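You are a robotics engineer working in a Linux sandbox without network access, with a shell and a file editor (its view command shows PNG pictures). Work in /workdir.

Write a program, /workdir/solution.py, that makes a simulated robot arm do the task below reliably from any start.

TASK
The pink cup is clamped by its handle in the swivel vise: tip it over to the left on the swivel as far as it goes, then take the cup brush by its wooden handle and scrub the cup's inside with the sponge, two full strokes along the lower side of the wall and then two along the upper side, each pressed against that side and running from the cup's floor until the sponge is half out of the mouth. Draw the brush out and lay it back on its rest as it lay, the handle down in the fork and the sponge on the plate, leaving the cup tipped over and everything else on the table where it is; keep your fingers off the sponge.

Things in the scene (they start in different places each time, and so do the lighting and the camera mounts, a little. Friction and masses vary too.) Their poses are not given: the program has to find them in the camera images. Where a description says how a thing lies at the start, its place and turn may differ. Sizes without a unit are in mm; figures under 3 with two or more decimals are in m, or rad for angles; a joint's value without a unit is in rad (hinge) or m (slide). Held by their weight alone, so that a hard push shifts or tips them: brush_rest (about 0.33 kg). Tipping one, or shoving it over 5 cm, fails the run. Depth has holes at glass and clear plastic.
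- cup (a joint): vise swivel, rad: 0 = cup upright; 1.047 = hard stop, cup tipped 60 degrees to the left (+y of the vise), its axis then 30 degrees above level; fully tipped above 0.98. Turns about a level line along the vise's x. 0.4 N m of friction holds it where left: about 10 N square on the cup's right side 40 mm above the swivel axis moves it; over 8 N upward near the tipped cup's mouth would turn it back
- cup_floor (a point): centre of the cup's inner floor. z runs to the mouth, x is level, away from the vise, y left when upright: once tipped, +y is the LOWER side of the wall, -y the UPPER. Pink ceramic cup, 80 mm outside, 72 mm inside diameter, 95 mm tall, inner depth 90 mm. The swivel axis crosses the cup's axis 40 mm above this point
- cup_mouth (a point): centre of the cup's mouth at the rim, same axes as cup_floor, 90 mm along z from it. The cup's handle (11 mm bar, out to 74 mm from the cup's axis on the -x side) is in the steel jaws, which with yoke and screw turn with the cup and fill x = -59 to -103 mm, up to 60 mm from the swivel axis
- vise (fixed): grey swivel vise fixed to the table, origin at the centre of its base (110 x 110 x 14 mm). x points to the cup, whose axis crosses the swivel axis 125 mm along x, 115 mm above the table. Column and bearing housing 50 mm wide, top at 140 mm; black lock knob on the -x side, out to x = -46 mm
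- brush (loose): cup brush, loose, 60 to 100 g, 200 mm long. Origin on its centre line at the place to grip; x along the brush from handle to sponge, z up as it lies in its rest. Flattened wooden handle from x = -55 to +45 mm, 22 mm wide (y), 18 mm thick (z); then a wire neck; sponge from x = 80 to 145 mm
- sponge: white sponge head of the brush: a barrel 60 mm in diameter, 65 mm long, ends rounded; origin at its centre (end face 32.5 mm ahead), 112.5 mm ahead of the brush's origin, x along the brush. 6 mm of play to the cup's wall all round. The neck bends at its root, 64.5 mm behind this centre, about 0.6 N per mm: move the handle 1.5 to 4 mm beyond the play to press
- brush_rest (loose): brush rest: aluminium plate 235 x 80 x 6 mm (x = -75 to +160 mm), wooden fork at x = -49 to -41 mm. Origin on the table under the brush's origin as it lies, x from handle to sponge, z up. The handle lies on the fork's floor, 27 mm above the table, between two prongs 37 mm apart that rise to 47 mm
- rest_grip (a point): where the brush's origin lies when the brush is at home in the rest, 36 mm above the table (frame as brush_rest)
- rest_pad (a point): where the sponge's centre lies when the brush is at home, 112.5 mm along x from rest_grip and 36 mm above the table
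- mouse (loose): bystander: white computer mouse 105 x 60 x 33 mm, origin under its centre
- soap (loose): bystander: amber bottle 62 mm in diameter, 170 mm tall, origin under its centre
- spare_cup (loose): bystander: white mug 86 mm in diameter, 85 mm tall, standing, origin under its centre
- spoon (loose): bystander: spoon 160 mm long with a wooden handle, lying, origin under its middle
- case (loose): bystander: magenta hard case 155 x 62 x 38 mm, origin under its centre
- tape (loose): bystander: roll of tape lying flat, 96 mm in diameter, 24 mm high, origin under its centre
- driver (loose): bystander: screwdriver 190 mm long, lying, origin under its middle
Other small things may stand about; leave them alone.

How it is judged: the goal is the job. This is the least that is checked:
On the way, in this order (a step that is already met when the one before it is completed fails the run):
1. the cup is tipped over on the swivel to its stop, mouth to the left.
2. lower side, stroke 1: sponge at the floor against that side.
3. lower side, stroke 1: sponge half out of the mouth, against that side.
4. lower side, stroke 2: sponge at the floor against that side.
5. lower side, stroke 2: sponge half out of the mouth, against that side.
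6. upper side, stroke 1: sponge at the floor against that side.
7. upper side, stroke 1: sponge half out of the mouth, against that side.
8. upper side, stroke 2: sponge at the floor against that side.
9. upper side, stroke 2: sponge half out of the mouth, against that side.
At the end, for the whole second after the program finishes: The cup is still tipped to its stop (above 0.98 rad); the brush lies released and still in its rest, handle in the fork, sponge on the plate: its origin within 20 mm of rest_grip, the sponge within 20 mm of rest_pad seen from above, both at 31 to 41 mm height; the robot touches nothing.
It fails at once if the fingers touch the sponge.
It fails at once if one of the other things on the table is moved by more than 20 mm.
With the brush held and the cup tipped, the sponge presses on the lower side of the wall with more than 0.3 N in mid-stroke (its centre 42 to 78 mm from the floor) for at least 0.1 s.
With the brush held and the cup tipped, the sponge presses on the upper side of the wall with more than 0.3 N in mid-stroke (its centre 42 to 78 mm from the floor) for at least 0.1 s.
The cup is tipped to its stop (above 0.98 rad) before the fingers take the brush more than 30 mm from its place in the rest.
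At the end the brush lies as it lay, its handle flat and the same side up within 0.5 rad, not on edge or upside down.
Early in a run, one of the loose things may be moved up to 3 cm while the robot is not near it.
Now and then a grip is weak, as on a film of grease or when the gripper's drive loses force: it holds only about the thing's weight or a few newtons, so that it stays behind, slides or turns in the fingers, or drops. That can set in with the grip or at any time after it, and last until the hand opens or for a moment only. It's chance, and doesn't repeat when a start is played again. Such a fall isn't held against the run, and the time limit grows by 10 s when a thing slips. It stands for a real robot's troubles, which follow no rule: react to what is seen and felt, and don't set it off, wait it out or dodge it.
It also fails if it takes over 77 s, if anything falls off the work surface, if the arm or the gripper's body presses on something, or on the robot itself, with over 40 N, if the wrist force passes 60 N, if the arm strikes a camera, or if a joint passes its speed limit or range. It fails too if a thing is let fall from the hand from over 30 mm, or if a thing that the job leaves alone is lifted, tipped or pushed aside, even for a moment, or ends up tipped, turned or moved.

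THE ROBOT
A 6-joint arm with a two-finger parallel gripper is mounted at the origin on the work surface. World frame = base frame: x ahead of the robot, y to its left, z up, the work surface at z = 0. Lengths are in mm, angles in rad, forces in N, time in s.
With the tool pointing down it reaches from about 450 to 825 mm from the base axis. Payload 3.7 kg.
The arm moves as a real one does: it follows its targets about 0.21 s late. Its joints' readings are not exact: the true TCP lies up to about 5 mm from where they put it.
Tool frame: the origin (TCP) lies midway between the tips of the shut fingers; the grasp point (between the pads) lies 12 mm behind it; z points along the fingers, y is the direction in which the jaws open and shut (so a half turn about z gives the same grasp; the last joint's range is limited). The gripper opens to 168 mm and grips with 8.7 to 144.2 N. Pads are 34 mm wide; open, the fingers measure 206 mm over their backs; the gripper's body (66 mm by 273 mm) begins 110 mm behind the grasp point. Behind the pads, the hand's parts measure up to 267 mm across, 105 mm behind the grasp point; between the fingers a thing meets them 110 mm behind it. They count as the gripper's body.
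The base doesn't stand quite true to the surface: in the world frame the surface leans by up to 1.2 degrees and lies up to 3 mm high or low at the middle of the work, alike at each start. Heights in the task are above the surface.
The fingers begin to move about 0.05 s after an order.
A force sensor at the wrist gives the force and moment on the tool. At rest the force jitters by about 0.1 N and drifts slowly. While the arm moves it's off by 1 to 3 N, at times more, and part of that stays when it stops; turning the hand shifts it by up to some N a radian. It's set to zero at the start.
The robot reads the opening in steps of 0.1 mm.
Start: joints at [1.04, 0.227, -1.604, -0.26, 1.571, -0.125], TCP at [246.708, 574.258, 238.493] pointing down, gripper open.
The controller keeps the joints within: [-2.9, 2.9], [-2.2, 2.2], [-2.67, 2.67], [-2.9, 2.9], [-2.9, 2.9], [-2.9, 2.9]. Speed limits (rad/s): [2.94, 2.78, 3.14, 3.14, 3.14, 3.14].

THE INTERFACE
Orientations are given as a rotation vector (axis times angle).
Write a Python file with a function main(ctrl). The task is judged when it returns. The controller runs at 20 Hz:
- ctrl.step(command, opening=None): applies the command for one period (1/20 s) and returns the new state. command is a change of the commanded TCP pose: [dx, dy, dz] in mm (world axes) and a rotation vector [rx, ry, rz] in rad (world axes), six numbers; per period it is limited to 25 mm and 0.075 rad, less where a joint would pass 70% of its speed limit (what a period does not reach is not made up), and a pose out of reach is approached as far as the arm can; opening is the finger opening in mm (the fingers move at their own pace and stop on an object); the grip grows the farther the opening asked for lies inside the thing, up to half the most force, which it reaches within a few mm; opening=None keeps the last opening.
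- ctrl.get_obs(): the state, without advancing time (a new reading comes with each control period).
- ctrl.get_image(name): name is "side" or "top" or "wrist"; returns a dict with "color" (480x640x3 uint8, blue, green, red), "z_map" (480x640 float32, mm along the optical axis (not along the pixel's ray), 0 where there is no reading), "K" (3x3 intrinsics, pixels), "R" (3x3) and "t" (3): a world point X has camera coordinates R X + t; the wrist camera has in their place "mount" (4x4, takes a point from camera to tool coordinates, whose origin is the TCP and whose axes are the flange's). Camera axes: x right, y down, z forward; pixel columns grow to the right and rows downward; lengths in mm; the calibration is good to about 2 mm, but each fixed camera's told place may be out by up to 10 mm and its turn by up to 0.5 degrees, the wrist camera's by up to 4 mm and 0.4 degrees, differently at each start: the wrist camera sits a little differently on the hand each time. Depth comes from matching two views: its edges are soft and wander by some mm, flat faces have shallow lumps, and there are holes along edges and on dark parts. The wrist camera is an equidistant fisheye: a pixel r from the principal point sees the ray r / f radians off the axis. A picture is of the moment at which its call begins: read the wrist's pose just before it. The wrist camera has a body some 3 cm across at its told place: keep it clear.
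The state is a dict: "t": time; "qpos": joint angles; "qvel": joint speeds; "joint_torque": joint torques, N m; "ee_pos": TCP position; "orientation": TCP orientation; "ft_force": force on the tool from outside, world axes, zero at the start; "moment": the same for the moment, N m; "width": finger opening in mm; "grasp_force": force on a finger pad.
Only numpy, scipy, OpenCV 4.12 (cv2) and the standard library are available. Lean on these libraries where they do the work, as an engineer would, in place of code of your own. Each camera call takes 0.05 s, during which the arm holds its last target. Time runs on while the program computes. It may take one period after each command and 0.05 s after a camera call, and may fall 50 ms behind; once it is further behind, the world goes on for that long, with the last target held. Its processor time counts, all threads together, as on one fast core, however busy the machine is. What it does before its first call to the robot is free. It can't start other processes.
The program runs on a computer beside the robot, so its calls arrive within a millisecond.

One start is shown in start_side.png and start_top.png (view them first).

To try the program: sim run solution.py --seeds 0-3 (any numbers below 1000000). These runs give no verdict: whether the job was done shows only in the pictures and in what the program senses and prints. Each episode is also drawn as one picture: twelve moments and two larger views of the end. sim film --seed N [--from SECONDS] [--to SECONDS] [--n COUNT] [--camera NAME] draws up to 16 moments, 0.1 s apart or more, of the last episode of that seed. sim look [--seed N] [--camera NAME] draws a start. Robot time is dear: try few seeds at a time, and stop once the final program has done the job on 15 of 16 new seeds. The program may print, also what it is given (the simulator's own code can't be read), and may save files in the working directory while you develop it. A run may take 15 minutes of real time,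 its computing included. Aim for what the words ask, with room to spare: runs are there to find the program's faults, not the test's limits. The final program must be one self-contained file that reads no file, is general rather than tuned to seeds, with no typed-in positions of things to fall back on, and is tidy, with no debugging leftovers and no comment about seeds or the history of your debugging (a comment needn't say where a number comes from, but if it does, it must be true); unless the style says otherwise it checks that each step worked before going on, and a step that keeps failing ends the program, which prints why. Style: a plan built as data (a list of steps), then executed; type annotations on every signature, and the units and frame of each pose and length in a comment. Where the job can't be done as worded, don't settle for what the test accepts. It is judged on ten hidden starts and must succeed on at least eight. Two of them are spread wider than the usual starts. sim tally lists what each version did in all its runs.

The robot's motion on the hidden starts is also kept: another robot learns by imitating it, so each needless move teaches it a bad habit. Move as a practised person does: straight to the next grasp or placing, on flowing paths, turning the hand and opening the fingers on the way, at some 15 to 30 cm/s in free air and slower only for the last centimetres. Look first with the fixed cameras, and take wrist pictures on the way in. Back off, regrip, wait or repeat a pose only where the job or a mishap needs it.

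View /workdir/start_side.png

View /workdir/start_top.png

```bash
cd /workdir; ls -la; sim --help; sim run --help; sim look --help; sim film --help; python3 -V; nproc
```

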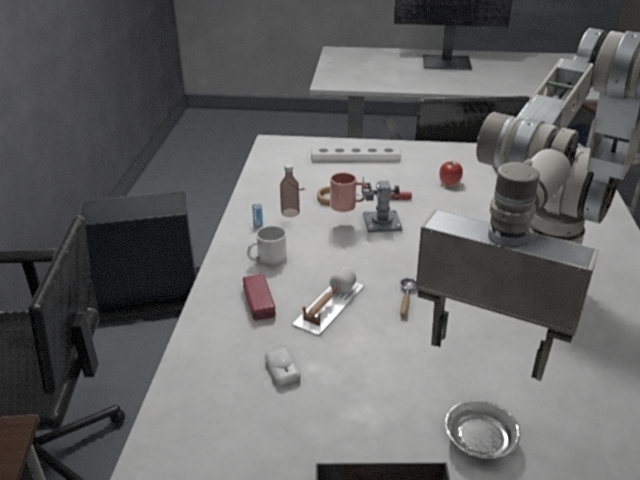

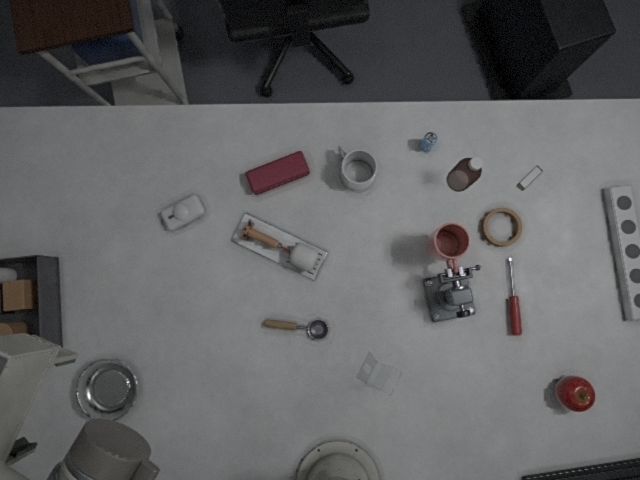

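```text
total 764
drwxr-xr-x  3 agent agent   4096 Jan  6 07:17 .
drwxr-xr-x 23 root  root    4096 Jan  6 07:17 ..
drwxr-xr-x  2 agent agent   4096 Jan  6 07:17 pics
-rw-r--r--  1 agent agent 391645 Jan  1  1970 start_side.png
-rw-r--r--  1 agent agent 373659 Jan  1  1970 start_top.png
usage: sim [-h] {run,look,film,tally} ...

positional arguments:
  {run,look,film,tally}

options:
  -h, --help            show this help message and exit
usage: sim run [-h] [--seeds SEEDS] [--film] program

positional arguments:
  program

options:
  -h, --help     show this help message and exit
  --seeds SEEDS
  --film
usage: sim look [-h] [--seed SEED] [--camera CAMERA]

options:
  -h, --help       show this help message and exit
  --seed SEED
  --camera CAMERA
usage: sim film [-h] [--seed SEED] [--from START] [--to STOP] [--n N]
                [--camera CAMERA]

options:
  -h, --help       show this help message and exit
  --seed SEED
  --from START
  --to STOP
  --n N
  --camera CAMERA
Python 3.13.15
4
```

```bash
cd /workdir; mkdir -p data; cat > grab.py <<'E'
import numpy as np, pickle, os, time
def main(ctrl):
    d={}
    for n in ("top","side","wrist"):
        d['obs']=ctrl.get_obs()
        d[n]=ctrl.get_image(n)
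    for n in ("top","side"):
        d[n+'2']=ctrl.get_image(n)
    k=len(os.listdir('/workdir/data'))
    pickle.dump(d,open(f'/workdir/data/g{time.time():.3f}.pkl','wb'))
    print(d['obs'])
    for n in ("top","side","wrist"):
        print(n,{k:np.round(v,3).tolist() for k,v in d[n].items() if k not in('color','z_map')})
E
time sim run grab.py --seeds 0-1; ls data pics; for s in 1 2 3 4; do sim look --seed $s --camera top; done; sim tally
```

```text
seed 0: ran (1.55 s)
  peaks (forces smoothed over 0.04 s; joint_speed as a share of its limit): {'wrist_N': 0.03, 'joint_speed': 0.0}
  printed:
    {'t': 0.1, 'qpos': array([ 1.03989689,  0.22722602, -1.60422301, -0.25952663,  1.57079675,
           -0.12509933]), 'qvel': array([-0.00195118,  0.00113352, -0.00149674, -0.0007455 , -0.00638996,
            0.00189365]), 'joint_torque': array([ 4.23529244e-01, -4.45179162e+01,  3.70948998e+01, -8.79099284e+00,
            4.48776780e-02, -1.73073447e-02]), 'ee_pos': array([246.60830177, 574.08262104, 237.98328261]), 'orientation': array([ 2.62310051e+00,  1.72795361e+00, -1.58703956e-03]), 'ft_force': array([ 0.005631  , -0.03324787,  0.03916236]), 'moment': array([0.00646187, 0.00469249, 0.00176482]), 'grasp_force': 0.0, 'width': 168.046}
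    top {'K': [[495.063, 0.0, 325.721], [0.0, 495.063, 239.401], [0.0, 0.0, 1.0]], 'R': [[-0.01, -1.0, 0.018], [-0.99, 0.008, -0.139], [0.139, -0.019, -0.99]], 't': [-2.842, 594.774, 1176.711]}
    side {'K': [[657.47, 0.0, 327.481], [0.0, 657.47, 244.952], [0.0, 0.0, 1.0]], 'R': [[-0.995, -0.1, 0.016], [-0.067, 0.53, -0.845], [0.076, -0.842, -0.534]], 't': [576.116, 131.214, 1782.413]}
    wrist {'K': [[371.648, 0.0, 322.565], [0.0, 371.648, 240.65], [0.0, 0.0, 1.0]], 'mount': [[-0.0, -0.967, -0.255, 86.439], [1.0, -0.0, -0.0, -7.768], [0.0, -0.255, 0.967, -220.006], [0.0, 0.0, 0.0, 1.0]]}
seed 1: ran (1.55 s)
  peaks (forces smoothed over 0.04 s; joint_speed as a share of its limit): {'wrist_N': 0.03, 'joint_speed': 0.0}
  printed:
    {'t': 0.1, 'qpos': array([ 1.03989675,  0.22722885, -1.60421936, -0.25952982,  1.5707954 ,
           -0.12510226]), 'qvel': array([ 0.00069307,  0.00214551, -0.00299082, -0.0022133 , -0.00056786,
            0.00050122]), 'joint_torque': array([ 4.25546190e-01, -4.45288526e+01,  3.70821040e+01, -8.78280927e+00,
            2.03556843e-02, -3.51483561e-04]), 'ee_pos': array([246.60988537, 574.08431014, 237.98424549]), 'orientation': array([ 2.62309856e+00,  1.72795758e+00, -1.58046103e-03]), 'ft_force': array([0.11038331, 0.0192241 , 0.03238153]), 'moment': array([ 0.00403087, -0.00633416, -0.00966374]), 'grasp_force': 0.0, 'width': 168.046}
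    top {'K': [[495.063, 0.0, 325.721], [0.0, 495.063, 239.401], [0.0, 0.0, 1.0]], 'R': [[-0.02, -1.0, 0.01], [-0.989, 0.018, -0.148], [0.148, -0.013, -0.989]], 't': [22.857, 585.727, 1191.979]}
    side {'K': [[657.47, 0.0, 327.481], [0.0, 657.47, 244.952], [0.0, 0.0, 1.0]], 'R': [[-0.997, -0.073, -0.021], [-0.021, 0.536, -0.844], [0.073, -0.841, -0.536]], 't': [577.176, 106.256, 1804.112]}
    wrist {'K': [[371.648, 0.0, 322.565], [0.0, 371.648, 240.65], [0.0, 0.0, 1.0]], 'mount': [[-0.0, -0.967, -0.255, 86.439], [1.0, -0.0, -0.0, -7.767], [0.0, -0.255, 0.967, -220.009], [0.0, 0.0, 0.0, 1.0]]}
2 run
data:
g1799219845.757.pkl
g1799219845.764.pkl

pics:
picture: /workdir/pics/look_1.png
picture: /workdir/pics/look_2.png
picture: /workdir/pics/look_3.png
picture: /workdir/pics/look_4.png
version 1, grab.py: 2 runs, on seeds 0-1; peak wrist force 0 N, highest fall 0 mm, largest shift of a thing to be left alone 0 mm
The program as it stands hasn't run.

real	0m4.203s
user	0m0.023s
sys	0m0.004s
```

```bash
cd /workdir; rm data/*; sed -i "s/    print(d\['obs'\])/    return/" grab.py; for s in 0 1 2 3 4 5 6 7 8 9 10 11; do sim run grab.py --seeds $s >/dev/null; mv data/g*.pkl data/s$s.pkl; done; python3 -c "
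import pickle,cv2,numpy as np
ims=[pickle.load(open(f'data/s{s}.pkl','rb')) for s in range(12)]
t=[d['top']['color'][60:400,100:640] for d in ims]
cv2.imwrite('pics/tops.png',np.vstack([np.hstack(t[i*3:i*3+3]) for i in range(4)]))
t=[d['side']['color'][100:440,100:640] for d in ims]
cv2.imwrite('pics/sides.png',np.vstack([np.hstack(t[i*3:i*3+3]) for i in range(4)]))
cv2.imwrite('pics/w.png',ims[0]['wrist']['color'])
"
```

View /workdir/pics/tops.png

View /workdir/pics/sides.png

View /workdir/pics/w.png

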